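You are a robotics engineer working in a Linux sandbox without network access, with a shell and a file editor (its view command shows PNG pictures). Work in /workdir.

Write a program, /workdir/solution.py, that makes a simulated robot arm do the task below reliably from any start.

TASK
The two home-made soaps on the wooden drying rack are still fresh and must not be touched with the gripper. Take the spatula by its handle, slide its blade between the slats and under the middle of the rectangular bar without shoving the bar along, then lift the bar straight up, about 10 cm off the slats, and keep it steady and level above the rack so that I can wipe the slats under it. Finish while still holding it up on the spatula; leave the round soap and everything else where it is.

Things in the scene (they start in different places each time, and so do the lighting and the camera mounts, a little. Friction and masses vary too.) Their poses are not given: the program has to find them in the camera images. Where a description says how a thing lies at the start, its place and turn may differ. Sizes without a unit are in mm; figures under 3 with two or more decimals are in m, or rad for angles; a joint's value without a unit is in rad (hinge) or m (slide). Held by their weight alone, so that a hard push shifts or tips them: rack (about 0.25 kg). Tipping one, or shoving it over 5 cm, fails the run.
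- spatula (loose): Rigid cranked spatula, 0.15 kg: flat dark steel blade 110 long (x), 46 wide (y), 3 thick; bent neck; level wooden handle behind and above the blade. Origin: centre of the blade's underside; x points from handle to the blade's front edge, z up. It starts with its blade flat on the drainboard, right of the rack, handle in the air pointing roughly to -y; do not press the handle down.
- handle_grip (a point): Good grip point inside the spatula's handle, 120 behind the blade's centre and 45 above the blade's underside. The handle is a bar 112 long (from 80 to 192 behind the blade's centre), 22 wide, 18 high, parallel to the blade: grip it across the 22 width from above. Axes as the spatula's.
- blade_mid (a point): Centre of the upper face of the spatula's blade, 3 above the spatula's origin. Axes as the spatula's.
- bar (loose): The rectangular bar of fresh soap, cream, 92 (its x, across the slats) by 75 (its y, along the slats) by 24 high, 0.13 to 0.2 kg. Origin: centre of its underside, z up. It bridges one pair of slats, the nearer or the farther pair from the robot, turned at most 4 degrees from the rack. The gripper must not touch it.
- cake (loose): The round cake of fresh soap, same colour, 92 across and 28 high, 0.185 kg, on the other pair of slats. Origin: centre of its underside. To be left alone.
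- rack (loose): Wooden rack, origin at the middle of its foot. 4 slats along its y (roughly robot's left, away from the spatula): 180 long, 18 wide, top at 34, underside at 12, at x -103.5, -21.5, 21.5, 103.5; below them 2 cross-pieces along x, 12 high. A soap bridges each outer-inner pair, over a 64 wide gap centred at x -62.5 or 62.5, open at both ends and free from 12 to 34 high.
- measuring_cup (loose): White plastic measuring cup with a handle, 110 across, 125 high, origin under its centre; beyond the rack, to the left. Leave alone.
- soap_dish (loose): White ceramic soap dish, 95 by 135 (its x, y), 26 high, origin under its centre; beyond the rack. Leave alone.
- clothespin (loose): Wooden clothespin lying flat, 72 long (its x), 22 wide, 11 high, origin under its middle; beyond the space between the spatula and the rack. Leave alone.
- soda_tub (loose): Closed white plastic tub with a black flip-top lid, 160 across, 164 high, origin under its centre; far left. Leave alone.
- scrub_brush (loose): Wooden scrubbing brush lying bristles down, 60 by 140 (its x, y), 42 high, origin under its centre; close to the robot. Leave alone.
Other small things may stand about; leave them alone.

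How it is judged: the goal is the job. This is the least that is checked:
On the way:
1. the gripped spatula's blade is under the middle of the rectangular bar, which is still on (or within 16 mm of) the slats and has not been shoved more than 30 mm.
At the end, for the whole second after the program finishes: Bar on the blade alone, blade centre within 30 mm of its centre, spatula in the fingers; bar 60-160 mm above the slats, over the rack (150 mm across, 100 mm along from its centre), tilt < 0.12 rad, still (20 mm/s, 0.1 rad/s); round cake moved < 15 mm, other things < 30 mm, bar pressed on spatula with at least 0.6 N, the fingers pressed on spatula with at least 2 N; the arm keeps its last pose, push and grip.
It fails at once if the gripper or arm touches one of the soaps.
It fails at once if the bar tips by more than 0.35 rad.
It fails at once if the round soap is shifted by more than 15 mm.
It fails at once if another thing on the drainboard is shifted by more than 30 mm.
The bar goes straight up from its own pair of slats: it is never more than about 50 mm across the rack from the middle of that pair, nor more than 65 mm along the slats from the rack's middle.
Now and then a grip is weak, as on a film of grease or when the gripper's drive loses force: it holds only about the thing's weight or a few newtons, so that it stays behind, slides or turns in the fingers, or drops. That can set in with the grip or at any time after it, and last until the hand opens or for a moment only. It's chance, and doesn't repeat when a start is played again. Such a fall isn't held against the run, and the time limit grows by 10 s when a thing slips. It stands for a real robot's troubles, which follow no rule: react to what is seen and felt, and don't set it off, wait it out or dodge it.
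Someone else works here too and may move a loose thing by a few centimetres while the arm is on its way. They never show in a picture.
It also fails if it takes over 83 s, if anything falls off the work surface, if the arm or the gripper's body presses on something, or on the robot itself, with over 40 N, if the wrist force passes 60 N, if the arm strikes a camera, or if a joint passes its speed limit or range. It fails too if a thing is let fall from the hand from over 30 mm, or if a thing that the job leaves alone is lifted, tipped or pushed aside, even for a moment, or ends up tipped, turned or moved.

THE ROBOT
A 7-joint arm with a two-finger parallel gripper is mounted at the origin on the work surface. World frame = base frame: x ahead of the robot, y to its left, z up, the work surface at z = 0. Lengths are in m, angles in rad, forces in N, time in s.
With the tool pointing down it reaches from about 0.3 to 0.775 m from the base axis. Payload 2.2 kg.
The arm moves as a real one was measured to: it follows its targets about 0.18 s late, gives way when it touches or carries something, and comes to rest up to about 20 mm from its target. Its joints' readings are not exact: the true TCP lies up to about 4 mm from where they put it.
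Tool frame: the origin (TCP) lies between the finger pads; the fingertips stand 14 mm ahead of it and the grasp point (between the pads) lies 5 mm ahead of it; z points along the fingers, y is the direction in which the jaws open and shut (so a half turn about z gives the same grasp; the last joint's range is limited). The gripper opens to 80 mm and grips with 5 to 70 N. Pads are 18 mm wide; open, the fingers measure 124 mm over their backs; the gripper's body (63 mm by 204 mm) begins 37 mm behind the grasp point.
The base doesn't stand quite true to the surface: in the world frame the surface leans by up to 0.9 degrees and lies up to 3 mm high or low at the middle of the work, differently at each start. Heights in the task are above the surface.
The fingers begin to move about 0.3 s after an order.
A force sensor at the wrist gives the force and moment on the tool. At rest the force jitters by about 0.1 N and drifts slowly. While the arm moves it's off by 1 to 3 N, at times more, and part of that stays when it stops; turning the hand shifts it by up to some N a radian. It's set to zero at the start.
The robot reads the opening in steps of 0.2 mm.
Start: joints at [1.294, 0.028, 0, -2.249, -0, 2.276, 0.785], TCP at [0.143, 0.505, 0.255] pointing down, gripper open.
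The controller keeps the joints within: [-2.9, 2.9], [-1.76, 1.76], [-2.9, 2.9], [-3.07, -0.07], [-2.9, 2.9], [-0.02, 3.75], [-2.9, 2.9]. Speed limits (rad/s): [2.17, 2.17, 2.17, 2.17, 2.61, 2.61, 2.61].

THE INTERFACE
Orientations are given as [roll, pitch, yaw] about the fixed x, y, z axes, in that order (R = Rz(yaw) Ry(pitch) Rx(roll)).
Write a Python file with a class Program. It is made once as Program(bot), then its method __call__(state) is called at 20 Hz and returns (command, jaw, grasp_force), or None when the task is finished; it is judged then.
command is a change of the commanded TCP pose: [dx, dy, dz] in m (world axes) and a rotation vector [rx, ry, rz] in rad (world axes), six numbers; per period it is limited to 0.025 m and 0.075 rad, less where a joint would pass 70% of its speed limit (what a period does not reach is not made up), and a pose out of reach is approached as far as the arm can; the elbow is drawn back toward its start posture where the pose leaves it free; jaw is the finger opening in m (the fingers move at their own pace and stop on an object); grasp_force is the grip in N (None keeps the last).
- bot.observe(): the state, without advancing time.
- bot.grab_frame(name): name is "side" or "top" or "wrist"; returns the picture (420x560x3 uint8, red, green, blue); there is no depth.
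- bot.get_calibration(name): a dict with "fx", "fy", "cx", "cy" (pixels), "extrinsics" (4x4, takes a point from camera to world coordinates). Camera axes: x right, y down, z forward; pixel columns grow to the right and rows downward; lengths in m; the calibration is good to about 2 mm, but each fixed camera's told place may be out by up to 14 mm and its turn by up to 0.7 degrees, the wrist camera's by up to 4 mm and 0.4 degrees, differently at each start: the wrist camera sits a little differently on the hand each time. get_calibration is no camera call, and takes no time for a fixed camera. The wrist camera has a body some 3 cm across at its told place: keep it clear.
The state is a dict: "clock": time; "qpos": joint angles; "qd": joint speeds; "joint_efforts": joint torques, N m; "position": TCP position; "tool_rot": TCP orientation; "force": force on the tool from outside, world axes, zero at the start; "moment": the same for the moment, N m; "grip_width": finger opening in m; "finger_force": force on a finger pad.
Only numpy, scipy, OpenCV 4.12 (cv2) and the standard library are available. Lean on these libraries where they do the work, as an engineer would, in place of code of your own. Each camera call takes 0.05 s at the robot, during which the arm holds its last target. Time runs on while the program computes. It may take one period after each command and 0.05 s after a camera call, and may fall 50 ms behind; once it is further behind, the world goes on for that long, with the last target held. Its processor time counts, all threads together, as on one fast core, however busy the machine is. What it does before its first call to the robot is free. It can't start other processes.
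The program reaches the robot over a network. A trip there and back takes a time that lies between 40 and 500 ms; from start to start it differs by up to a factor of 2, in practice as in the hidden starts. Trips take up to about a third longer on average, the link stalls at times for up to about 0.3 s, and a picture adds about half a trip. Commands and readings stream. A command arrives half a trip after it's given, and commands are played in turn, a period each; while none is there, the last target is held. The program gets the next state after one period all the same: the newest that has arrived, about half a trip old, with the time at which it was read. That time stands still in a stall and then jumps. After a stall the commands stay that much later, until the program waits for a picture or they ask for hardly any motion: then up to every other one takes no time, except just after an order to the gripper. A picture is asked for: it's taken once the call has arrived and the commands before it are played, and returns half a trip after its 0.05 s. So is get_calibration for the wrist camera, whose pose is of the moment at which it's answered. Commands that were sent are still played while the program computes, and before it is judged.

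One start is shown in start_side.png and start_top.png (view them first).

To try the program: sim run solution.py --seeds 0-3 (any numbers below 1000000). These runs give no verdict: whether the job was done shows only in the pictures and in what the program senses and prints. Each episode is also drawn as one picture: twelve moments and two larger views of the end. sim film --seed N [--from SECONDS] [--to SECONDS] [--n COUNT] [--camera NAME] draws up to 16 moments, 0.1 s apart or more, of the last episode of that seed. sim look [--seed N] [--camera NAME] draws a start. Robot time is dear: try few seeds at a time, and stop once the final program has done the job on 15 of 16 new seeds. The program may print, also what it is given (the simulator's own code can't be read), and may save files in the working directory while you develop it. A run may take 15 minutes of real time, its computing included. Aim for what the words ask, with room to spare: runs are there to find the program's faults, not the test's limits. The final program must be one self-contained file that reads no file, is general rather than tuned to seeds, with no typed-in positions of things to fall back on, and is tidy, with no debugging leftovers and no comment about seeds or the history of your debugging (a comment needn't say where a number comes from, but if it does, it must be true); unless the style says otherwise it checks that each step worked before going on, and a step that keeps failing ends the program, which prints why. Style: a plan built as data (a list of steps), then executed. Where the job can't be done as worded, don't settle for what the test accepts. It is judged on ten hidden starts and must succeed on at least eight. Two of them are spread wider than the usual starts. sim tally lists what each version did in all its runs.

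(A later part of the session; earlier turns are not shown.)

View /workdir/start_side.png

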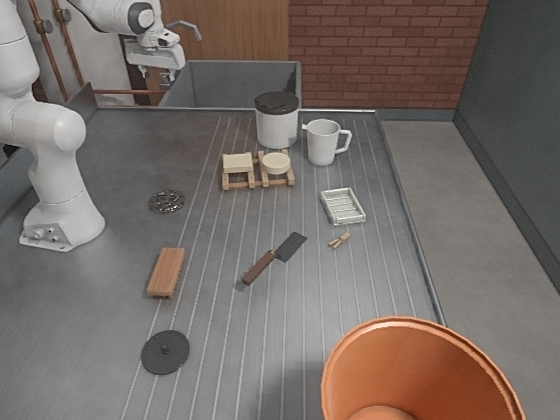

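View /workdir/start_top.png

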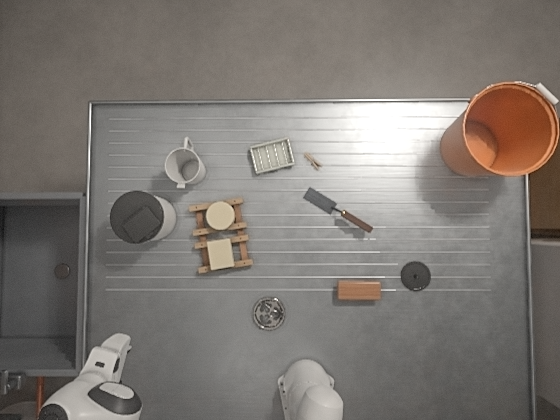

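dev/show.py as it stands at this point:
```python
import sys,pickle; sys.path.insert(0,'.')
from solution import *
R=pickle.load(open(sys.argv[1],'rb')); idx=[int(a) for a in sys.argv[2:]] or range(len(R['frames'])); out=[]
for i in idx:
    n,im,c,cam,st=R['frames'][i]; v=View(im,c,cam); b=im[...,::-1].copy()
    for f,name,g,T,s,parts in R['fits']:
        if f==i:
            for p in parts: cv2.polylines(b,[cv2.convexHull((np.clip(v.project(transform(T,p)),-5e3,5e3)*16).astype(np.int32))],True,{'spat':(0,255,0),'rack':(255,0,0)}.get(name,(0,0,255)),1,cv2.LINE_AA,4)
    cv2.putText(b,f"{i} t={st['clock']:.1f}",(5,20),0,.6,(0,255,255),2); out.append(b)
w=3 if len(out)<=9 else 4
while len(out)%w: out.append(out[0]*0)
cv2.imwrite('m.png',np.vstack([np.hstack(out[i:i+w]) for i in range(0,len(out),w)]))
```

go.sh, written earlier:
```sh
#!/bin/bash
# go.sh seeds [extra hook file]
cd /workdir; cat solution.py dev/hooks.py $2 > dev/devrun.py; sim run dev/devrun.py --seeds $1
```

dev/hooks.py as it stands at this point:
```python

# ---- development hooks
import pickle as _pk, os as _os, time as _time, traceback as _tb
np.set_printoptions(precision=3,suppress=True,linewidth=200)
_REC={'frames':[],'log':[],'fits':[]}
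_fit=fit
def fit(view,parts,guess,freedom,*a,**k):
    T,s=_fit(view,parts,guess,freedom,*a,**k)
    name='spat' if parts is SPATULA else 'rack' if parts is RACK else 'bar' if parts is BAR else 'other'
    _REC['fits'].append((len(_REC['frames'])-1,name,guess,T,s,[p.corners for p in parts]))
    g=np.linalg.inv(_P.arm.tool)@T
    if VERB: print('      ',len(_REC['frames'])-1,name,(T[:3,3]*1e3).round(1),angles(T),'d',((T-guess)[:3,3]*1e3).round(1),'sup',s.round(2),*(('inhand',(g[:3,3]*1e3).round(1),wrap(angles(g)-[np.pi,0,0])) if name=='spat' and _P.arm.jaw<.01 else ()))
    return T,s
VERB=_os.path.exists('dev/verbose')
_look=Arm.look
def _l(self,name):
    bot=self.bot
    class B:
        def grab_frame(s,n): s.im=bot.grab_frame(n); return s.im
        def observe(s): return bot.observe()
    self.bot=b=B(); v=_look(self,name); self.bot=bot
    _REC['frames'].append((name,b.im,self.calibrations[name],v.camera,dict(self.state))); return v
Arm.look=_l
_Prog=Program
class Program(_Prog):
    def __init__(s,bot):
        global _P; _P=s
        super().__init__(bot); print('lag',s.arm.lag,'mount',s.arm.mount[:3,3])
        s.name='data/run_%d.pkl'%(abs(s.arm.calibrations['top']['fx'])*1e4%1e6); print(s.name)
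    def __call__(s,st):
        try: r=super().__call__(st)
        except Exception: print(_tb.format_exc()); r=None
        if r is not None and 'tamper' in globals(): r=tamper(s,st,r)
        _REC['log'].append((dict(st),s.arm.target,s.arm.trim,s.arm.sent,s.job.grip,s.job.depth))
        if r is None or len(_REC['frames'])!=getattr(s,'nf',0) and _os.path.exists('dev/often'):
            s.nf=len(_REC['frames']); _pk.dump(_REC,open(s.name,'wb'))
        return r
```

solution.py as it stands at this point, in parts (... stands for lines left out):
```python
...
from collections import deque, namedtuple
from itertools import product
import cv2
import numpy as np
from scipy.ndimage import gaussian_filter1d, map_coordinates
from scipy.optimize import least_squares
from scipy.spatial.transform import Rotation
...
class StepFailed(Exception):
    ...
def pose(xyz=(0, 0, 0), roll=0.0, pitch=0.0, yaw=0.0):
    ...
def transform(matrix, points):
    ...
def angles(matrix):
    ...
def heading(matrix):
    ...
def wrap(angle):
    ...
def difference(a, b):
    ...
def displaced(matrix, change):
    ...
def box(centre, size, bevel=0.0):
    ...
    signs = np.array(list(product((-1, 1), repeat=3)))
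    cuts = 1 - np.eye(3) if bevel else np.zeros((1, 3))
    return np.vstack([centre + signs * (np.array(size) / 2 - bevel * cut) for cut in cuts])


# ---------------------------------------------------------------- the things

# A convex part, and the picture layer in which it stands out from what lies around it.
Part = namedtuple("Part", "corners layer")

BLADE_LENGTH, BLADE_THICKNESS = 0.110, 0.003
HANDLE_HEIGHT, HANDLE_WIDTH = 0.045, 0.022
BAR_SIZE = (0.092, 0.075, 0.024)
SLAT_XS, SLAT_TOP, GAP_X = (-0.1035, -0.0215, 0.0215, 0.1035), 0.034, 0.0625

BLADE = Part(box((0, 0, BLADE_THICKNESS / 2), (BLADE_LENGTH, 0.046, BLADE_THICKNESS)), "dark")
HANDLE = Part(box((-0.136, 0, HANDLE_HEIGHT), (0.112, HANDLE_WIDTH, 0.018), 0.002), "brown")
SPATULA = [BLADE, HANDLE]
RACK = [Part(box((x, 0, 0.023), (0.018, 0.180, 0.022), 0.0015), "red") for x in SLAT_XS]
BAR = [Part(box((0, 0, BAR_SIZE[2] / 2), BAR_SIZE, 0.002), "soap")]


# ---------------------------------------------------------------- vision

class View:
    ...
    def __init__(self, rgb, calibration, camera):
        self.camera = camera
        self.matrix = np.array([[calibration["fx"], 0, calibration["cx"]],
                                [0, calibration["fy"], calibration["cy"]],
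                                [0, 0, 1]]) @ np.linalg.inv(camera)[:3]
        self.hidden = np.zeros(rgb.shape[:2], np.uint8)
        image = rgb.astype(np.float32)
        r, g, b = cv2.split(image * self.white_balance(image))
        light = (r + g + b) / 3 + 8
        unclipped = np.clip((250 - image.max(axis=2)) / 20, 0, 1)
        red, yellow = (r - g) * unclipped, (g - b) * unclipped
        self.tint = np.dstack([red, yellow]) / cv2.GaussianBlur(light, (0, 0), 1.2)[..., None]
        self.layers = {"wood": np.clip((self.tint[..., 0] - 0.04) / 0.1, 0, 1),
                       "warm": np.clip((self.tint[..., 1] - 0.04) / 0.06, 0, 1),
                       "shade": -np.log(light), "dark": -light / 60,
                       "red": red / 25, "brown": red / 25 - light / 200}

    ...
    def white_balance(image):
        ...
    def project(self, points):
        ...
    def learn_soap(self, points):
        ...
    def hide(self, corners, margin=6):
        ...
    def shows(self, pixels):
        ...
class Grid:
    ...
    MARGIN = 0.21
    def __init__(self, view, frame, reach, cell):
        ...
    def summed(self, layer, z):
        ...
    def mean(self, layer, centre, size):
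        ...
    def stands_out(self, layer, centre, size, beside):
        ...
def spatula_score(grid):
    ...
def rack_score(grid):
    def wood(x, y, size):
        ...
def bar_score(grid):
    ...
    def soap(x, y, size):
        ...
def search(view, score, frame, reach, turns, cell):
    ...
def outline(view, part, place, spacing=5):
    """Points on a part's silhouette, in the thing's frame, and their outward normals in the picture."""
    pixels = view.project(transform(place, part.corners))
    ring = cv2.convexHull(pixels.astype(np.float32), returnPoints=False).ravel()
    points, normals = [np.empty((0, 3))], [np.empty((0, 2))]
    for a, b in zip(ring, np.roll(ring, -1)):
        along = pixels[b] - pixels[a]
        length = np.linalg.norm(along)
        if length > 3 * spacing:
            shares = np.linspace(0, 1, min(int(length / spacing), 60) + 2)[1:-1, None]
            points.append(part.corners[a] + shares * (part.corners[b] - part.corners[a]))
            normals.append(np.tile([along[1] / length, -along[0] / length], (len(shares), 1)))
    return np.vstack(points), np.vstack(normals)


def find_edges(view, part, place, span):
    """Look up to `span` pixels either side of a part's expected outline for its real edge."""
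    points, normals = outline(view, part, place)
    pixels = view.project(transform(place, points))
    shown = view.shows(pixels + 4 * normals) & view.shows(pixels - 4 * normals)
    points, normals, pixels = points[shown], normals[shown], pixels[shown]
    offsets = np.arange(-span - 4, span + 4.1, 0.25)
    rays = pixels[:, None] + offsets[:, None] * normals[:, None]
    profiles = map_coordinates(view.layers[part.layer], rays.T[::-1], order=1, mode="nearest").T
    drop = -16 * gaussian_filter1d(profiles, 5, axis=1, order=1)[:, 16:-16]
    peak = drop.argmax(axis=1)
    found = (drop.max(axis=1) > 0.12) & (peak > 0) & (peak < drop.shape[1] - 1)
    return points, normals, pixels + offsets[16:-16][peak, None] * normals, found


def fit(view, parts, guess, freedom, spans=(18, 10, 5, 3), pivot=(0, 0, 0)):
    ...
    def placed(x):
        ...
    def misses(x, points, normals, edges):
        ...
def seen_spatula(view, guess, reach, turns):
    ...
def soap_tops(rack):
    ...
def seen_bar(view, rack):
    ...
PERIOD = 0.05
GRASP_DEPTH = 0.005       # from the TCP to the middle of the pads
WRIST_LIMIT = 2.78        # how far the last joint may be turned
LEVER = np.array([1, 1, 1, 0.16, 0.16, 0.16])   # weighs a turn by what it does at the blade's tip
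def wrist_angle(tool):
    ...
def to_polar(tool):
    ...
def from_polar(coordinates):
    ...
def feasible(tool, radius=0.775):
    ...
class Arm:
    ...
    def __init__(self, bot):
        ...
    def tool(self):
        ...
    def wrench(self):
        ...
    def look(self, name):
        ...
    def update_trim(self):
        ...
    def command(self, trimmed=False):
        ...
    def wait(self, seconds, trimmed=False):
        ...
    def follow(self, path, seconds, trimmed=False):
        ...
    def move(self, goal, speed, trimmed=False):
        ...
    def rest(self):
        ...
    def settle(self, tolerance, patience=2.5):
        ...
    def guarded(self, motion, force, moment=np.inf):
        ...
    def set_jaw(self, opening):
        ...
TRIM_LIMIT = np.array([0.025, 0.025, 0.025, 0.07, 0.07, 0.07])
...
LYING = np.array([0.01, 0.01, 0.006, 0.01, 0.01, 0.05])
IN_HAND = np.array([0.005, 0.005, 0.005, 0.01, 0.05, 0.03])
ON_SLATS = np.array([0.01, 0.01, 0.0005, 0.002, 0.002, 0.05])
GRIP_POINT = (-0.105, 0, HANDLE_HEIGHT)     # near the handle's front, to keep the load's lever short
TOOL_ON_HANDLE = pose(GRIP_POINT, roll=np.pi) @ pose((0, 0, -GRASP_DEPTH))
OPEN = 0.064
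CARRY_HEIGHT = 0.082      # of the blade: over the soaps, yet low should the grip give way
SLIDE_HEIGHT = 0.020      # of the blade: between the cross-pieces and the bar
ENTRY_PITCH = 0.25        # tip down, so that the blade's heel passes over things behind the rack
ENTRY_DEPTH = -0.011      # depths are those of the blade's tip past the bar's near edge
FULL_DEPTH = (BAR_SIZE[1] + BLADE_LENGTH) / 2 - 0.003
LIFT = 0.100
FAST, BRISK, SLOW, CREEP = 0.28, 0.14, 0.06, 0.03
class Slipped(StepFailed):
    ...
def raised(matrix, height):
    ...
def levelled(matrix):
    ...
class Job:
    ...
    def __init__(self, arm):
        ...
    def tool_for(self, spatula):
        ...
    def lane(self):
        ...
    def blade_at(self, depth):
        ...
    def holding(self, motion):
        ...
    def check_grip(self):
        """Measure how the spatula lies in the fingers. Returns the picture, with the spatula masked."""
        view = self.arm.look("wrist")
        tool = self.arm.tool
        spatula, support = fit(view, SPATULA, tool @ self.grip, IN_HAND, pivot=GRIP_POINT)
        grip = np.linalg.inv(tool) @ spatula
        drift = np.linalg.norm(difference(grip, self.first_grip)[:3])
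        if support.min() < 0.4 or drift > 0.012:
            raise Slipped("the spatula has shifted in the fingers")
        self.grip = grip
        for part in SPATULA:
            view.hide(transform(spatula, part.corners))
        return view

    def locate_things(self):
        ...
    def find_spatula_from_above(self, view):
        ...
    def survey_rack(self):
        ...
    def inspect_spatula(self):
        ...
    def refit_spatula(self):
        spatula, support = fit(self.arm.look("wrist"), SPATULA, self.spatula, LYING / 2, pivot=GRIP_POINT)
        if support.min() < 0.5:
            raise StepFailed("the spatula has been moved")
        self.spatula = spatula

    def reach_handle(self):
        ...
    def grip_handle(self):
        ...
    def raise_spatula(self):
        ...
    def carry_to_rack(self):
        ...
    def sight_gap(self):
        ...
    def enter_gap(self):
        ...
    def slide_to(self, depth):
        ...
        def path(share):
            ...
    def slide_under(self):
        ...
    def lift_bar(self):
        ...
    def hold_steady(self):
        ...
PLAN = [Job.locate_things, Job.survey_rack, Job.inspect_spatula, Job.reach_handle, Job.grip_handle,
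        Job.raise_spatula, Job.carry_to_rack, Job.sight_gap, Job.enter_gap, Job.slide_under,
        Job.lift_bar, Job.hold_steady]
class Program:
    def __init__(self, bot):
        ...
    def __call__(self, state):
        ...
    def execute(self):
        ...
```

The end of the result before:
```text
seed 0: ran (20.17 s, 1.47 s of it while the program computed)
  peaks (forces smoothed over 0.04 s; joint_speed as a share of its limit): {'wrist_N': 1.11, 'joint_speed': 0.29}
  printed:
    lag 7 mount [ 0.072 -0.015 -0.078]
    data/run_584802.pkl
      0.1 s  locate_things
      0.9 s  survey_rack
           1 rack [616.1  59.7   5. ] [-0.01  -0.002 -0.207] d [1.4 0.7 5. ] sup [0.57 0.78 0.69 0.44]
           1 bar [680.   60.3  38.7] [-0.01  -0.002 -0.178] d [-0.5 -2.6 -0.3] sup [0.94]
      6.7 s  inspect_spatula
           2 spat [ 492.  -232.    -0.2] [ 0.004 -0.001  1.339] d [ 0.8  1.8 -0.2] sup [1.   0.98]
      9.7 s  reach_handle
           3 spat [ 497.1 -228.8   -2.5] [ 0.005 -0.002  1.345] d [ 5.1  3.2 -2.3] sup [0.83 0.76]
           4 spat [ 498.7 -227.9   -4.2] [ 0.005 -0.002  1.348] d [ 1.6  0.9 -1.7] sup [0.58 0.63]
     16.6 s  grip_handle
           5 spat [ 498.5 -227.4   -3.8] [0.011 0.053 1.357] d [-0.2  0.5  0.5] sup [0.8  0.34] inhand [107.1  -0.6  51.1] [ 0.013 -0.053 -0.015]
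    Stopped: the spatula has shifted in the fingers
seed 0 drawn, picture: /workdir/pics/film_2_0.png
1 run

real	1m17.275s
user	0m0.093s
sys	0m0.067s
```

```bash
cd /workdir; python3 dev/show.py data/run_584802.pkl
```

View /workdir/m.png

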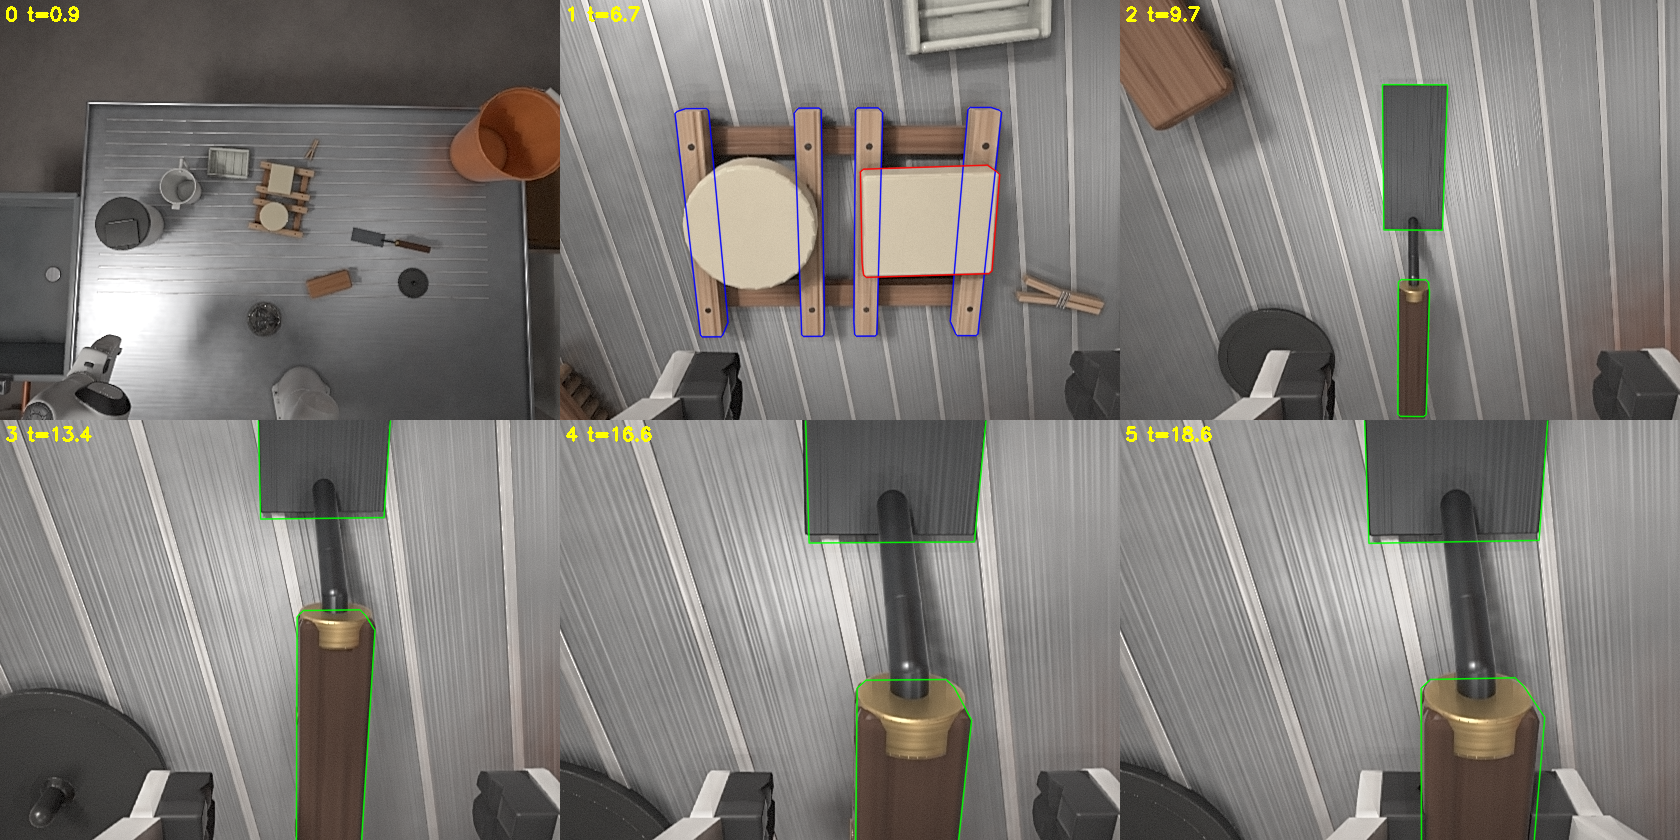

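```bash
cd /workdir; python3 -c "
import pickle,cv2,numpy as np
R=pickle.load(open('data/run_584802.pkl','rb'))
z=lambda im,k:cv2.resize(np.clip(im[...,::-1]*1.5,0,255).astype(np.uint8),None,fx=k,fy=k,interpolation=cv2.INTER_CUBIC)
cv2.imwrite('m.png',np.hstack([z(R['frames'][i][1][:,225:465],3) for i in (4,5)]))
import sys;sys.path.insert(0,'.')
from solution import *
np.set_printoptions(precision=1,suppress=True,linewidth=200)
for st,tg,tr,se,g,d in R['log'][150::4]:
    print(round(st['clock'],2),tg[:3,3]*1e3,difference(pose(st['position'],*st['tool_rot']),tg)*1e3,tr*1e3,st['force'],st['moment']*100,round(st['grip_width']*1e3,1),round(st['finger_force'],1))
"
```

View /workdir/m.png

```text
10.18 [ 494.4 -239.1  245.1] [  6.2  11.6  10.2  18.5  11.4 -17.3] [0. 0. 0. 0. 0. 0.] [-0.3 -0.1  0.3] [-6.1  4.2  0.4] 64.0 0.0
10.37 [ 491.9 -252.   224.8] [  8.6  24.2  30.3  18.4  10.8 -14.9] [0. 0. 0. 0. 0. 0.] [-0.3 -0.2  0.4] [-4.7  3.1  0.9] 64.0 0.0
10.54 [ 488.2 -268.5  198.8] [ 10.3  38.1  53.5  17.5   7.3 -14.7] [0. 0. 0. 0. 0. 0.] [0.1 0.2 0.7] [-2.3  3.   0.2] 64.0 0.0
10.77 [ 483.5 -286.6  170.2] [  9.5  46.7  70.6  13.1   3.3 -12.5] [0. 0. 0. 0. 0. 0.] [-1.   0.1  1. ] [-1.5  5.2 -1.1] 64.0 0.0
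10.97 [ 478.3 -304.1  142.5] [10.  48.4 75.2  4.4  6.1 -8.6] [0. 0. 0. 0. 0. 0.] [-0.1 -0.1  0.4] [-2.8  3.6 -0.6] 64.0 0.0
11.18 [ 473.3 -318.9  119. ] [ 9.6 44.9 69.9 -4.  12.3 -5.1] [0. 0. 0. 0. 0. 0.] [-1.2  0.5 -0.2] [-2.8  3.1  0.5] 64.0 0.0
11.37 [ 469.6 -329.3  102.6] [ 6.6 38.7 57.7 -4.9 14.6 -5.2] [0. 0. 0. 0. 0. 0.] [-0.5 -0.4  0.1] [-3.5  2.3  0.5] 64.0 0.0
11.56 [ 467.9 -334.    95.1] [ 0.4 29.  39.  -4.4 16.  -7.3] [0. 0. 0. 0. 0. 0.] [-0.9  0.  -0. ] [-1.1  3.5 -0.9] 64.0 0.0
11.78 [ 467.8 -334.2   94.8] [ -5.8  16.   16.6  -4.   18.  -10.1] [ 3.5 -2.7 -0.9  1.6 -6.8  4.7] [-0.4 -0.3  0.1] [-3.3  3.6 -0.2] 64.0 0.0
11.96 [ 467.8 -334.2   94.8] [ -8.    8.5   4.5  -3.5  19.4 -11.8] [  6.4  -3.7   0.1   2.6 -12.6   8.4] [ 0.4 -0.1 -0.5] [-4.3  1.5 -0.1] 64.0 0.0
12.18 [ 467.8 -334.2   94.8] [ -6.8   5.2  -0.4  -1.5  16.7 -10.9] [  8.7  -5.4   0.3   3.1 -18.2  12.2] [-0.3  0.2 -0.4] [-1.5  4.2 -0.2] 64.0 0.0
12.38 [ 467.8 -334.2   94.8] [-2.5  3.2  0.4 -0.5  8.5 -6.6] [  9.6  -6.3   0.4   3.3 -20.9  14.2] [-0.6  0.4  0.1] [-2.2  5.5 -0.4] 64.0 0.0
12.52 [ 467.8 -334.2   94.8] [-0.2  2.5  1.3  0.2  3.3 -4.4] [  9.6  -7.1  -0.1   3.2 -21.8  15.6] [-0.2  0.6 -0.1] [-1.8  4.2 -0.4] 64.0 0.0
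12.78 [ 467.8 -334.2   94.8] [ 2.3  0.9  1.9  2.5 -3.1 -1.1] [  8.7  -7.4  -0.8   2.4 -20.5  15.7] [-0.2  0.5 -0.1] [-1.2  4.7 -0.4] 64.0 0.0
12.97 [ 467.8 -334.2   94.6] [ 2.7  0.2  1.7  4.7 -5.3 -0.8] [  7.7  -7.3  -1.1   0.  -18.2  16.3] [-0.1  0.2  0.3] [-2.8  6.9 -0.1] 64.0 0.0
13.7 [ 468.4 -333.9   89.9] [ 1.8 -0.6  4.9  8.7 -7.7 -3.5] [  6.7  -7.2  -1.1  -3.5 -15.   17.5] [-0.5  0.2  0.2] [-3.2  7.1  0.7] 64.0 0.0
13.9 [ 469.6 -333.2   80.2] [ 0.7 -1.2 14.6  8.8 -7.8 -4.7] [  6.   -7.2  -1.2  -5.9 -12.9  18.3] [-0.5  0.1  0.3] [-4.   6.8  0.5] 64.0 0.0
14.09 [ 471.1 -332.5   68.1] [-0.7 -1.8 25.4  8.5 -8.1 -5.9] [  5.2  -7.1  -1.2  -8.8 -10.2  19.2] [-0.8  0.3  0.6] [-2.9  6.3 -0.9] 64.0 0.0
14.28 [ 472.4 -331.7   56.8] [-2.  -1.8 31.1  7.9 -7.8 -5.7] [  4.7  -7.2  -1.8 -11.2  -7.7  19.8] [-0.4 -0.   0.3] [-2.6  6.8  1.3] 64.0 0.0
14.48 [ 473.3 -331.2   49.3] [-3.3 -1.2 28.6  5.4 -5.7 -1.4] [  4.6  -7.4  -0.9 -12.9  -6.   18.9] [-0.4  0.2  0.6] [-3.   4.9  0.4] 64.0 0.0
14.69 [ 473.5 -331.1   47.5] [-3.8  0.  17.6  2.7 -2.5  5.1] [  5.3  -7.8  -1.7 -13.7  -5.2  16.5] [-0.4  0.3 -0.2] [-3.2  5.2 -0.4] 64.0 0.0
14.88 [ 473.5 -331.1   47.5] [-3.2  0.5  7.2  0.9  0.3 10.6] [  6.   -8.1  -1.  -14.   -5.3  12.8] [-0.3 -0.3 -0.4] [-2.6  4.9 -0.2] 64.0 0.0
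15.1 [ 473.5 -331.1   47.5] [-2.   0.2 -0.  -0.1  2.3 14.7] [  6.7  -8.2  -1.7 -13.8  -6.2   8. ] [-0.7  0.5  0.3] [-1.3  5.9  0.7] 64.0 0.0
15.26 [ 473.5 -331.1   47.5] [-1.1 -0.4 -1.1 -0.5  2.2 15.9] [  7.   -8.   -1.  -13.7  -7.    3. ] [-0.7  0.   0. ] [-2.   5.7 -0.3] 64.0 0.0
15.49 [ 473.5 -331.1   47.5] [ 0.1 -1.4 -0.2 -1.6 -0.6 16. ] [  6.9  -7.5  -1.1 -13.1  -6.6  -2.1] [-0.8  0.   0. ] [-1.9  5.4  0.2] 64.0 0.0
15.7 [ 473.5 -331.1   47.5] [ 0.5 -1.5  0.  -1.1 -1.9 15.7] [  6.8  -7.   -1.1 -12.7  -6.   -7. ] [-0.5  0.1  0. ] [-1.4  5.5 -0. ] 64.0 0.0
15.9 [ 473.5 -331.1   47.5] [ 0.8 -1.4  0.1 -0.6 -2.5 12.8] [  6.5  -6.6  -1.1 -12.5  -5.2 -11.2] [-0.5  0.2 -0.1] [-0.4  5.9  1. ] 64.0 0.0
16.08 [ 473.5 -331.1   47.5] [ 0.9 -1.1  0.1 -0.5 -2.5  8.5] [  6.2  -6.2  -1.2 -12.4  -4.4 -13.8] [-0.4  0.2 -0. ] [-0.6  5.8 -1.2] 64.0 0.0
16.88 [ 473.5 -331.1   47.5] [ 1.2 -0.7  0.  -0.9 -2.  -1.9] [  6.2  -6.2  -1.2 -12.4  -4.4 -13.8] [-0.5  0.4 -0. ] [-0.8  4.5  0.2] 64.0 0.0
17.08 [ 473.5 -331.1   47.5] [ 1.2 -0.7  0.  -0.9 -2.  -2. ] [  6.2  -6.2  -1.2 -12.4  -4.4 -13.8] [-0.4  0.3  0. ] [-2.3  5.3 -0.5] 64.0 0.0
17.27 [ 473.5 -331.1   47.5] [ 1.2 -0.6  0.  -1.  -1.9 -1.9] [  6.2  -6.2  -1.2 -12.4  -4.4 -13.8] [-0.5  0.3 -0.1] [-1.   5.8 -0.3] 64.0 0.0
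17.48 [ 473.5 -331.1   47.5] [ 1.2 -0.6  0.  -1.  -1.9 -1.9] [  6.2  -6.2  -1.2 -12.4  -4.4 -13.8] [-0.5  0.3 -0.1] [-0.5  5.9  0.2] 48.4 0.0
17.68 [ 473.5 -331.1   47.5] [ 1.2 -0.7 -0.  -0.9 -1.8 -1.9] [  6.2  -6.2  -1.2 -12.4  -4.4 -13.8] [-0.6  0.2 -0.2] [-1.9  5.6  0.5] 27.5 0.0
17.89 [ 473.5 -331.1   47.5] [ 1.2 -0.7 -0.  -1.  -1.7 -2.3] [  6.2  -6.2  -1.2 -12.4  -4.4 -13.8] [-0.5  0.3  0.3] [-2.   5.5 -0.7] 21.6 69.8
18.06 [ 473.5 -331.1   47.5] [ 1.2 -0.7 -0.1 -0.9 -1.7 -2.3] [  6.2  -6.2  -1.2 -12.4  -4.4 -13.8] [-0.3  0.1  0.3] [-3.   5.3 -1.1] 21.6 69.8
```

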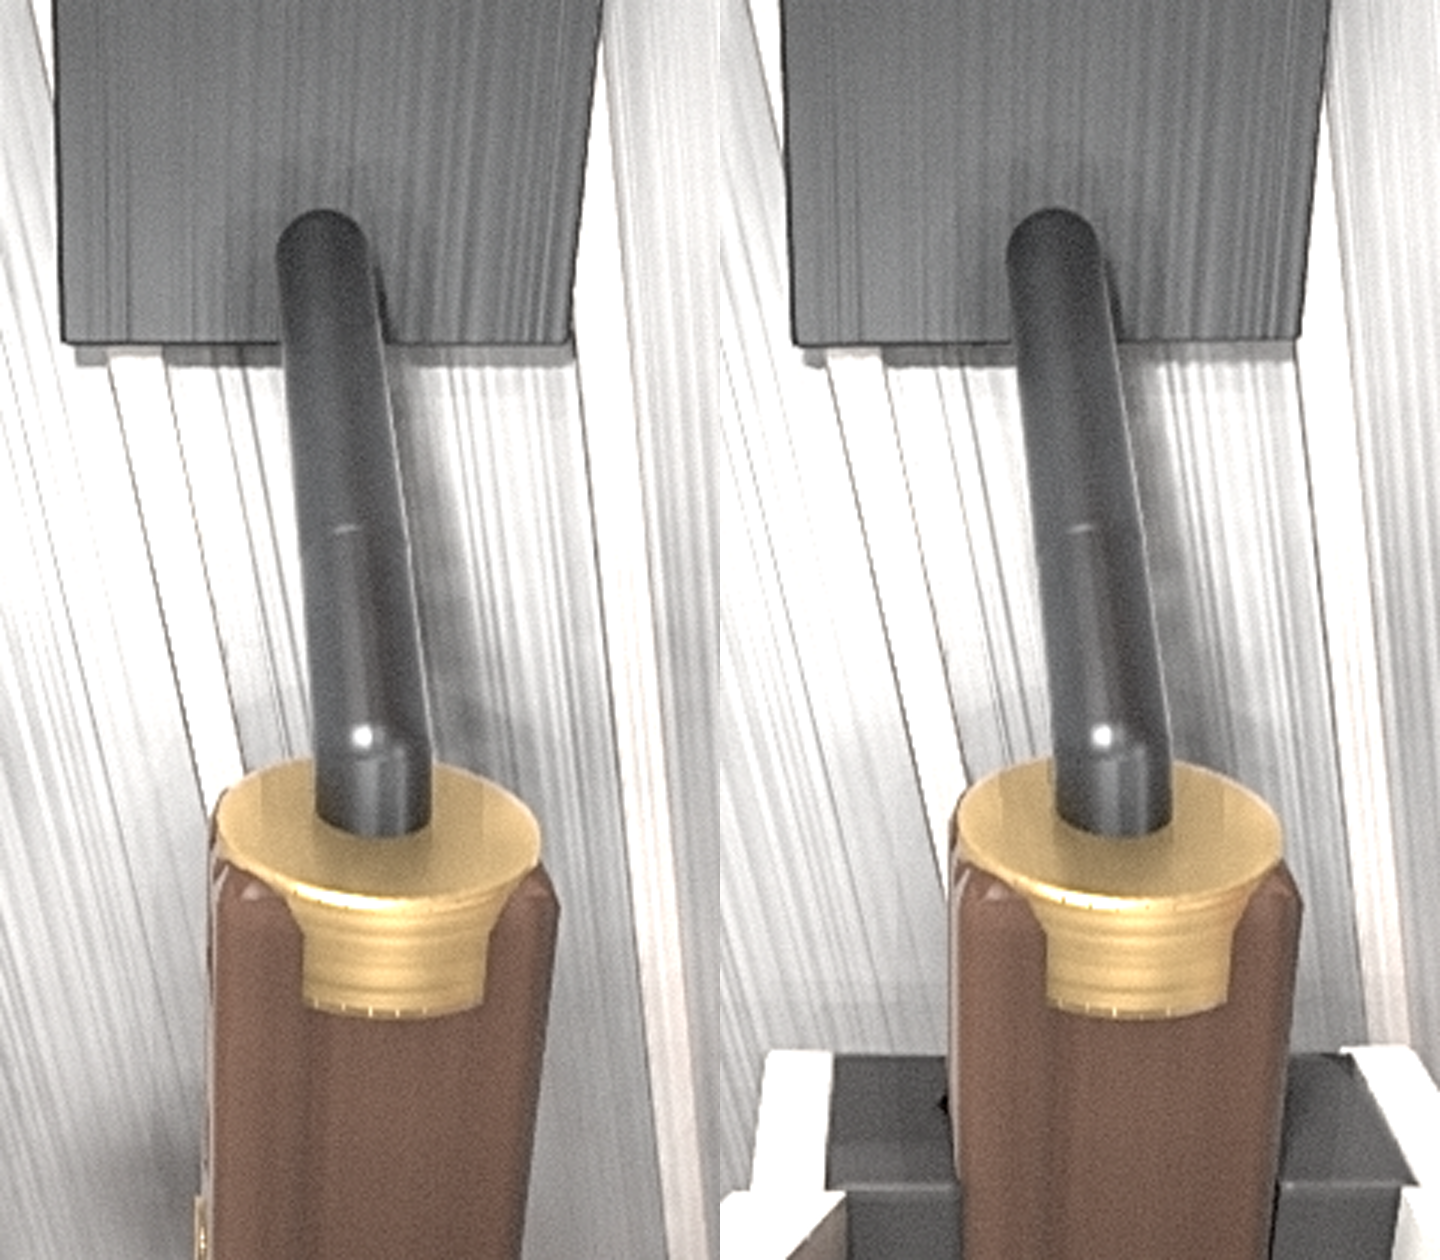

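```bash
cd /workdir; python3 - <<'E'
s=open('solution.py').read()
s=s.replace('''    drop = -16 * gaussian_filter1d(profiles, 5, axis=1, order=1)[:, 16:-16]
''','''    blur = 2.5 if part.layer == "dark" else 5       # shadows have softer edges than the blade
    drop = -3.2 * blur * gaussian_filter1d(profiles, blur, axis=1, order=1)[:, 16:-16]
''')
s=s.replace('''"red": red / 25,''','''"red": red / 25, "yellow": yellow / 25,''')
s=s.replace('''SPATULA = [BLADE, HANDLE]''','''FERRULE = Part(np.array([(x, 0.0103 * np.sin(a), HANDLE_HEIGHT + 0.0103 * np.cos(a))
                         for x, arc in ((-0.079, np.pi), (-0.088, 0.5))
                         for a in np.linspace(-arc, arc, 3 if arc < 1 else 13)]), "yellow")
SPATULA = [BLADE, HANDLE]''')
s=s.replace('''        if length > 3 * spacing:
            shares = np.linspace(0, 1, min(int(length / spacing), 60) + 2)[1:-1, None]''','''        if length > spacing:
            shares = np.linspace(0, 1, min(int(length / spacing), 100) + 2)[1:-1, None]''')
open('solution.py','w').write(s)
E
cat > dev/t4.py <<'E'
import sys,pickle; sys.path.insert(0,'.')
from solution import *
np.set_printoptions(precision=4,suppress=True,linewidth=200)
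R=pickle.load(open('data/run_584802.pkl','rb'))
def fer(xf,xr,r): return Part(np.array([(x,r*np.sin(a),.045+r*np.cos(a)) for x,arc in((xf,np.pi),(xr,.5)) for a in np.linspace(-arc,arc,3 if arc<1 else 17)]),'yellow')
out=[]
for f,name,g,T,s,_ in R['fits']:
    if name!='spat': continue
    n,im,c,cam,st=R['frames'][f]; v=View(im,c,cam); tool=pose(st['position'],*st['tool_rot'])
    for side in(-1,1): v.hide(transform(tool,box((0, side * (st["grip_width"] / 2 + 0.013), -0.008), (0.024, 0.028, 0.046))))
    h=v.hidden.copy()
    v.hide(transform(g,box((-.082,0,.045),(.012,.024,.024))))
    F,sup=fit(v,SPATULA,g,np.array([.01,.01,.01,.003,.003,.05]),pivot=GRIP_POINT); print(f,F[:3,3]*1e3,angles(F),sup)
    v.hidden=h
    p=np.array([-.079,-.088,.0103])
    for span in(10,6,4):
        pts,nr,e,fo=find_edges(v,fer(*p),F,span); front=np.abs(pts[:,0]-p[0])<1e-6; rear=np.abs(pts[:,0]-p[1])<1e-6
        def res(q):
            P=pts.copy(); P[front,0]=q[0]; P[rear,0]=q[1]; P[:,1]*=q[2]/p[2]; P[:,2]=.045+(P[:,2]-.045)*q[2]/p[2]
            return np.sum((v.project(transform(F,P))-e)*nr,1)[fo&(front|rear)]
        p=least_squares(res,p,loss='cauchy').x
    print('   ferrule',p*1e3)
    if f>2:
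        k=2.5;b=cv2.resize(im[...,::-1],None,fx=k,fy=k,interpolation=cv2.INTER_CUBIC)
        for q in SPATULA+[fer(*p)]: cv2.polylines(b,[cv2.convexHull((((v.project(transform(F,q.corners))+.5)*k-.5)*16).astype(np.int32))],True,(0,255,0),1,cv2.LINE_AA,4)
        out.append(b[:,560:1160])
cv2.imwrite('m.png',np.hstack(out))
E
python3 dev/t4.py
```

View /workdir/m.png

```text
2 [ 491.9292 -232.0331   -0.1626] [ 0.0004 -0.      1.34  ] [1. 1.]
   ferrule [ -76.8081 -133.741   -64.3198]
3 [ 496.995  -228.8099   -2.4343] [ 0.004  -0.001   1.3454] [0.8714 0.8438]
   ferrule [-78.5743 -85.9593  11.3401]
4 [ 498.1376 -227.2876   -1.4764] [ 0.0059 -0.0019  1.3451] [0.8506 0.4737]
   ferrule [-78.8145 -86.6678  10.8801]
5 [ 498.6028 -227.3006   -1.4702] [ 0.0053 -0.0026  1.3542] [0.8851 0.    ]
   ferrule [-78.5677 -87.0695  10.3832]
```

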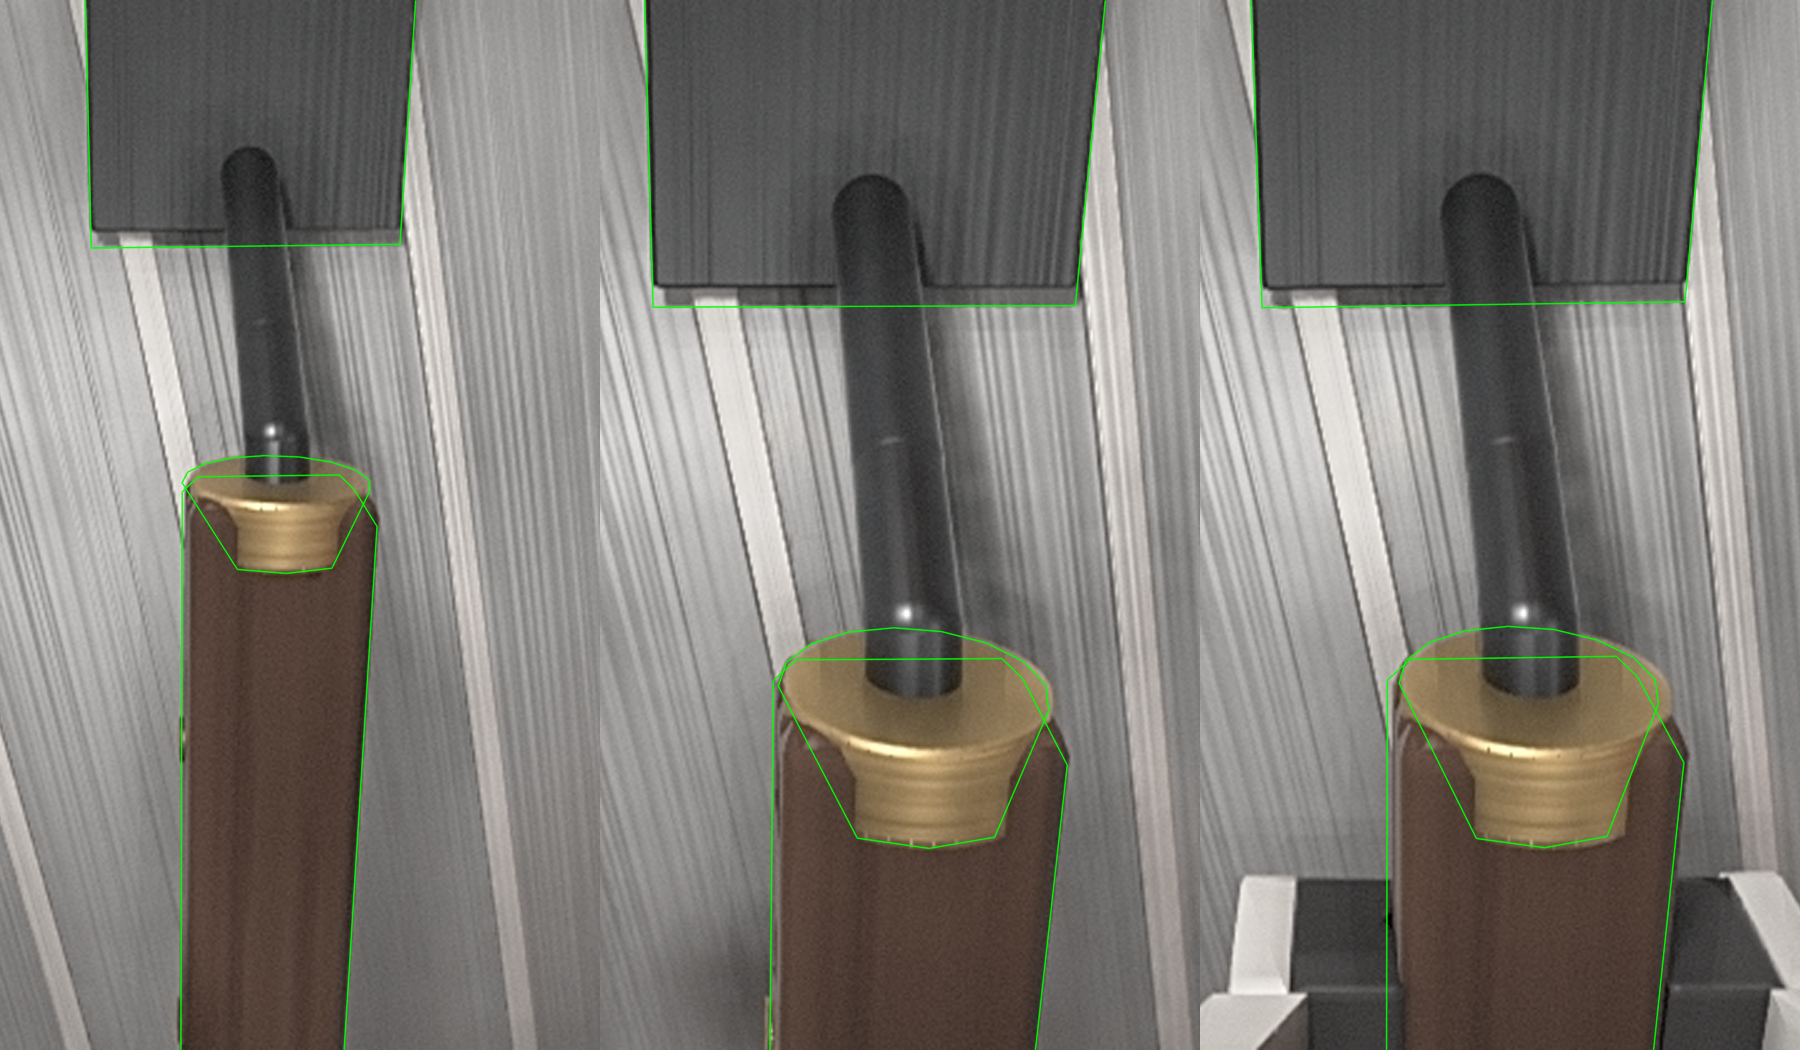

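```bash
cd /workdir; python3 - <<'E'
s=open('solution.py').read()
s=s.replace('''    blur = 2.5 if part.layer == "dark" else 5       # shadows have softer edges than the blade
    drop = -3.2 * blur * gaussian_filter1d(profiles, blur, axis=1, order=1)[:, 16:-16]
    peak = drop.argmax(axis=1)
''','''    drop = -16 * gaussian_filter1d(profiles, 4, axis=1, order=1)[:, 16:-16]
    peak = drop.argmax(axis=1)
    if part.layer == "dark":        # take the innermost strong edge: the outer ones are shadows
        strong = drop > np.maximum(0.35 * drop.max(axis=1, keepdims=True), 0.2)
        peak = (strong & (drop >= np.roll(drop, -1, axis=1))).argmax(axis=1)
''')
s=s.replace('''# A convex part, and the picture layer in which it stands out from what lies around it.
Part = namedtuple("Part", "corners layer")''','''# A part, and the picture layer in which it stands out from what lies around it. Its edges are those
# of its convex silhouette, unless they are listed as pairs of corners, clockwise as seen from above.
Part = namedtuple("Part", "corners layer edges", defaults=[None])''')
a=s.index("FERRULE = Part"); b=s.index("SPATULA = [")
s=s[:a]+'''FERRULE = Part(np.array([(x, -0.0105 * np.sin(a), HANDLE_HEIGHT + 0.0105 * np.cos(a)) for x, a in
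                         [(-0.080, a) for a in (-1.6, -2.0, -2.35, -2.7, 2.7, 2.35, 2.0, 1.6)]
                         + [(-0.084, 0.53), (-0.089, 0.53), (-0.089, 0), (-0.089, -0.53), (-0.084, -0.53)]]),
               "yellow", [(i, i + 1) for i in range(12) if i not in (3, 7)])
'''+s[b:]
s=s.replace('''    for a, b in zip(ring, np.roll(ring, -1)):''','''    for a, b in part.edges or zip(ring, np.roll(ring, -1)):''')
open('solution.py','w').write(s)
t=open('dev/t4.py').read()
a=t.index("def fer");b=t.index("out=[]")
t=t[:a]+'''def fer(xf,xr,r):
    P=FERRULE.corners.copy(); P[:8,0]=xf; P[9:12,0]=xr; P[:,1]*=r/.0105; P[:,2]=.045+(P[:,2]-.045)*r/.0105
    return Part(P,'yellow',FERRULE.edges)
'''+t[b:]
t=t.replace("[-.079,-.088,.0103]","[-.08,-.089,.0105]").replace("    p=np.array","    if f<3: continue\n    p=np.array").replace("[.01,.01,.01,.003,.003,.05]","[.01,.01,.01,.01,.003,.05]")
open('dev/t4.py','w').write(t)
E
python3 dev/t4.py
```

View /workdir/m.png

```text
2 [ 491.9292 -231.9828    0.2082] [ 0.0033 -0.      1.3389] [0.9877 1.    ]
3 [ 497.423  -226.8854   -2.1575] [ 0.0051 -0.001   1.3447] [0.9265 0.791 ]
   ferrule [-80.4008 -87.9097  11.1123]
4 [ 498.6619 -225.5349   -1.3441] [ 0.0096 -0.0018  1.342 ] [0.9176 0.5238]
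   ferrule [-80.5584 -88.5077  10.7818]
5 [ 499.01   -225.5618   -1.3443] [ 0.0056 -0.0026  1.3538] [0.9294 0.    ]
   ferrule [-80.2658 -88.7972  10.3905]
```

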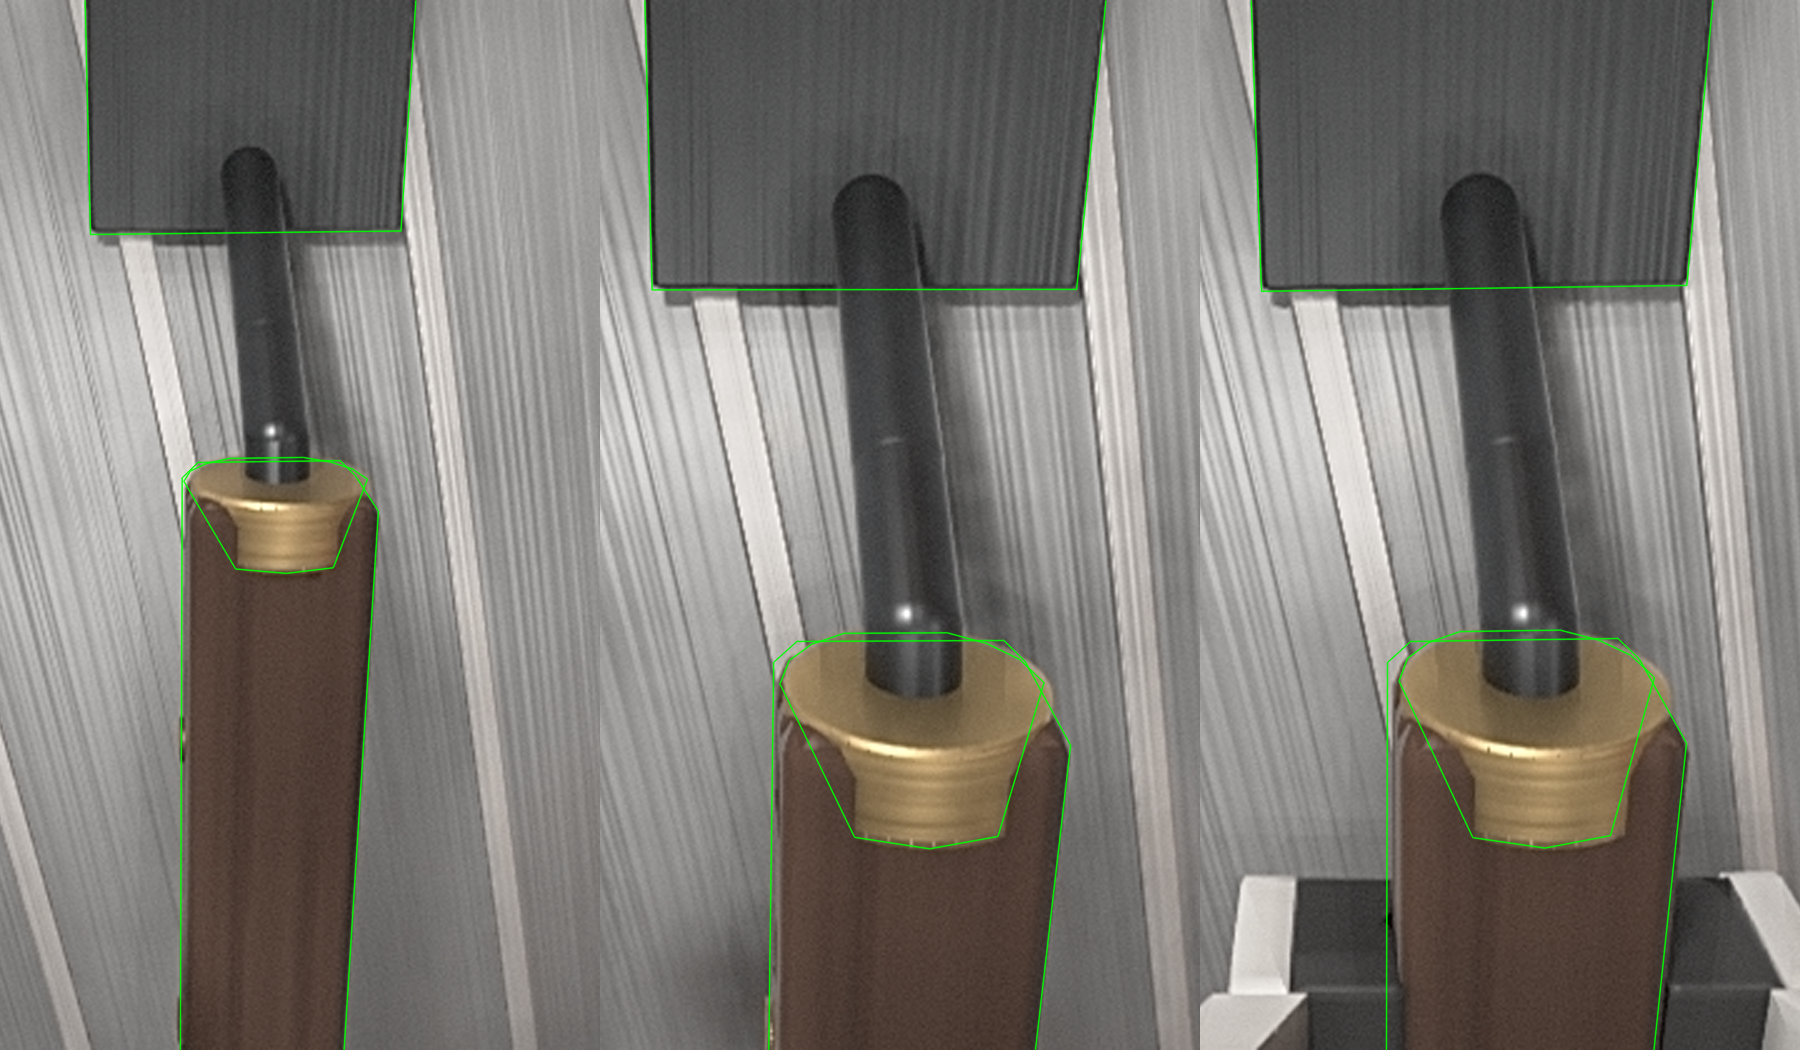

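```bash
cd /workdir; python3 - <<'E'
s=open('solution.py').read()
s=s.replace("0.0105 *","0.0108 *").replace("[(-0.080, a)","[(-0.0805, a)").replace("-0.089,","-0.0885,")
s=s.replace("SPATULA = [BLADE, HANDLE]","SPATULA = [BLADE, HANDLE]\nSPATULA_CLOSE = [BLADE, FERRULE]")
s=s.replace("fit(view, SPATULA, tool @","fit(view, SPATULA_CLOSE, tool @").replace('''look("wrist"), SPATULA, self''','''look("wrist"), SPATULA_CLOSE, self''')
s=s.replace("if support.min() < 0.4 or drift","if support[1] < 0.4 or drift")
open('solution.py','w').write(s)
E
sed -i "s/name='spat' if parts is SPATULA else/name='spat' if parts is SPATULA or parts is SPATULA_CLOSE else/" dev/hooks.py
time dev/go.sh 0-1
```

```text
seed 0: ran (46.23 s, 1.11 s of it while the program computed)
  peaks (forces smoothed over 0.04 s; joint_speed as a share of its limit): {'wrist_N': 3.03, 'joint_speed': 0.29}
  printed:
    lag 7 mount [ 0.072 -0.015 -0.078]
    data/run_584802.pkl
      0.1 s  locate_things
      0.9 s  survey_rack
           1 rack [616.1  59.6   4.9] [-0.01  -0.001 -0.207] d [1.4 0.7 4.9] sup [0.57 0.75 0.68 0.46]
           1 bar [680.2  60.2  38.6] [-0.01  -0.001 -0.18 ] d [-0.4 -2.6 -0.3] sup [0.97]
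      6.5 s  inspect_spatula
           2 spat [ 491.9 -232.1   -0.2] [0.004 0.    1.339] d [ 0.8  1.7 -0.2] sup [0.99 0.98]
      9.4 s  reach_handle
           3 spat [ 497.5 -226.8   -2.4] [0.006 0.003 1.346] d [ 5.6  5.3 -2.2] sup [0.9 1. ]
           4 spat [ 498.5 -225.5   -1.4] [0.009 0.003 1.344] d [1.  1.3 1. ] sup [0.92 0.94]
     16.3 s  grip_handle
           5 spat [ 499.  -225.5   -1.2] [ 0.011 -0.003  1.357] d [0.5 0.1 0.2] sup [0.92 0.96] inhand [107.1  -0.6  47.6] [ 0.012  0.004 -0.014]
     18.2 s  raise_spatula
           6 spat [ 504.9 -229.5   14.4] [-0.007  0.013  1.358] d [ 0.  -0.1 -0.2] sup [0.85 0.96] inhand [107.1  -0.6  47.8] [ 0.01  -0.006 -0.014]
     20.7 s  carry_to_rack
           7 spat [ 645.8 -114.6   82.4] [-0.016 -0.015  1.365] d [-0.1  0.  -0.1] sup [0.93 0.96] inhand [107.1  -0.7  47.9] [ 0.011  0.004 -0.016]
     23.2 s  sight_gap
           8 spat [683.3  66.8  79.5] [-0.022  0.068  1.361] d [-0.3 -2.1 -3.5] sup [0.62 0.96] inhand [104.9  -0.7  51.4] [ 0.003 -0.072 -0.016]
           8 rack [620.   65.    2.1] [-0.01  -0.003 -0.203] d [ 3.9  5.4 -2.9] sup [0.   0.9  0.6  0.84]
           8 bar [684.9  66.4  35.7] [-0.01  -0.003 -0.196] d [ 0.8  0.5 -0.1] sup [0.79]
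     26.1 s  enter_gap
           9 spat [659.4 -31.3  97.1] [0.021 0.179 1.368] d [0.5 2.8 3. ] sup [0.93 0.96] inhand [107.1  -0.8  47.9] [ 0.009  0.007 -0.017]
           10 spat [667.3 -33.7  36.3] [-0.004  0.25   1.364] d [0.  0.1 0.2] sup [0.92 0.96] inhand [107.2  -0.8  47.6] [ 0.011  0.01  -0.017]
     33.9 s  slide_under
           11 spat [673.8  36.5  21.1] [0.054 0.052 1.381] d [-3.8  0.5 -0.6] sup [0.47 0.65] inhand [106.9  -4.6  48.2] [ 0.064 -0.003 -0.026]
           12 spat [688.1  63.5  23.3] [-0.074  0.021  1.353] d [ 4.1 -0.2  2.4] sup [0.64 0.75] inhand [107.7  -0.4  46.1] [-0.008 -0.026 -0.017]
     42.0 s  lift_bar
           13 spat [677.6  61.6  47.1] [0.014 0.201 1.396] d [-4.9 -2.  -1.1] sup [0.42 0.24] inhand [104.6  -4.7  47.1] [ 0.007 -0.23  -0.04 ]
    Stopped: the spatula has shifted in the fingers
seed 1: ran (15.59 s, 0.76 s of it while the program computed)
  peaks (forces smoothed over 0.04 s; joint_speed as a share of its limit): {'wrist_N': 0.93, 'joint_speed': 0.39}
  printed:
    lag 6 mount [ 0.072 -0.015 -0.078]
    data/run_584802.pkl
      0.1 s  locate_things
      0.8 s  survey_rack
           1 rack [604.1 117.9   1.6] [-0.015  0.007  0.129] d [ 1.7 -1.2  1.6] sup [0.57 0.73 0.67 0.49]
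           1 bar [668.2 113.1  35.2] [-0.015  0.007  0.118] d [ 2.9 -5.1 -0.1] sup [0.9]
      5.9 s  inspect_spatula
           2 spat [ 425.8 -140.3    1.9] [ 0.008 -0.001  2.504] d [-3.1  2.3  1.9] sup [0.96 0.96]
     10.3 s  reach_handle
           3 spat [ 426.  -136.9    2.4] [ 0.007 -0.001  2.498] d [0.2 3.5 0.5] sup [0.52 0.06]
    Stopped: the spatula has been moved
seed 0 drawn, picture: /workdir/pics/film_4_0.png
seed 1 drawn, picture: /workdir/pics/film_4_1.png
2 run

real	1m47.033s
user	0m0.090s
sys	0m0.015s
```

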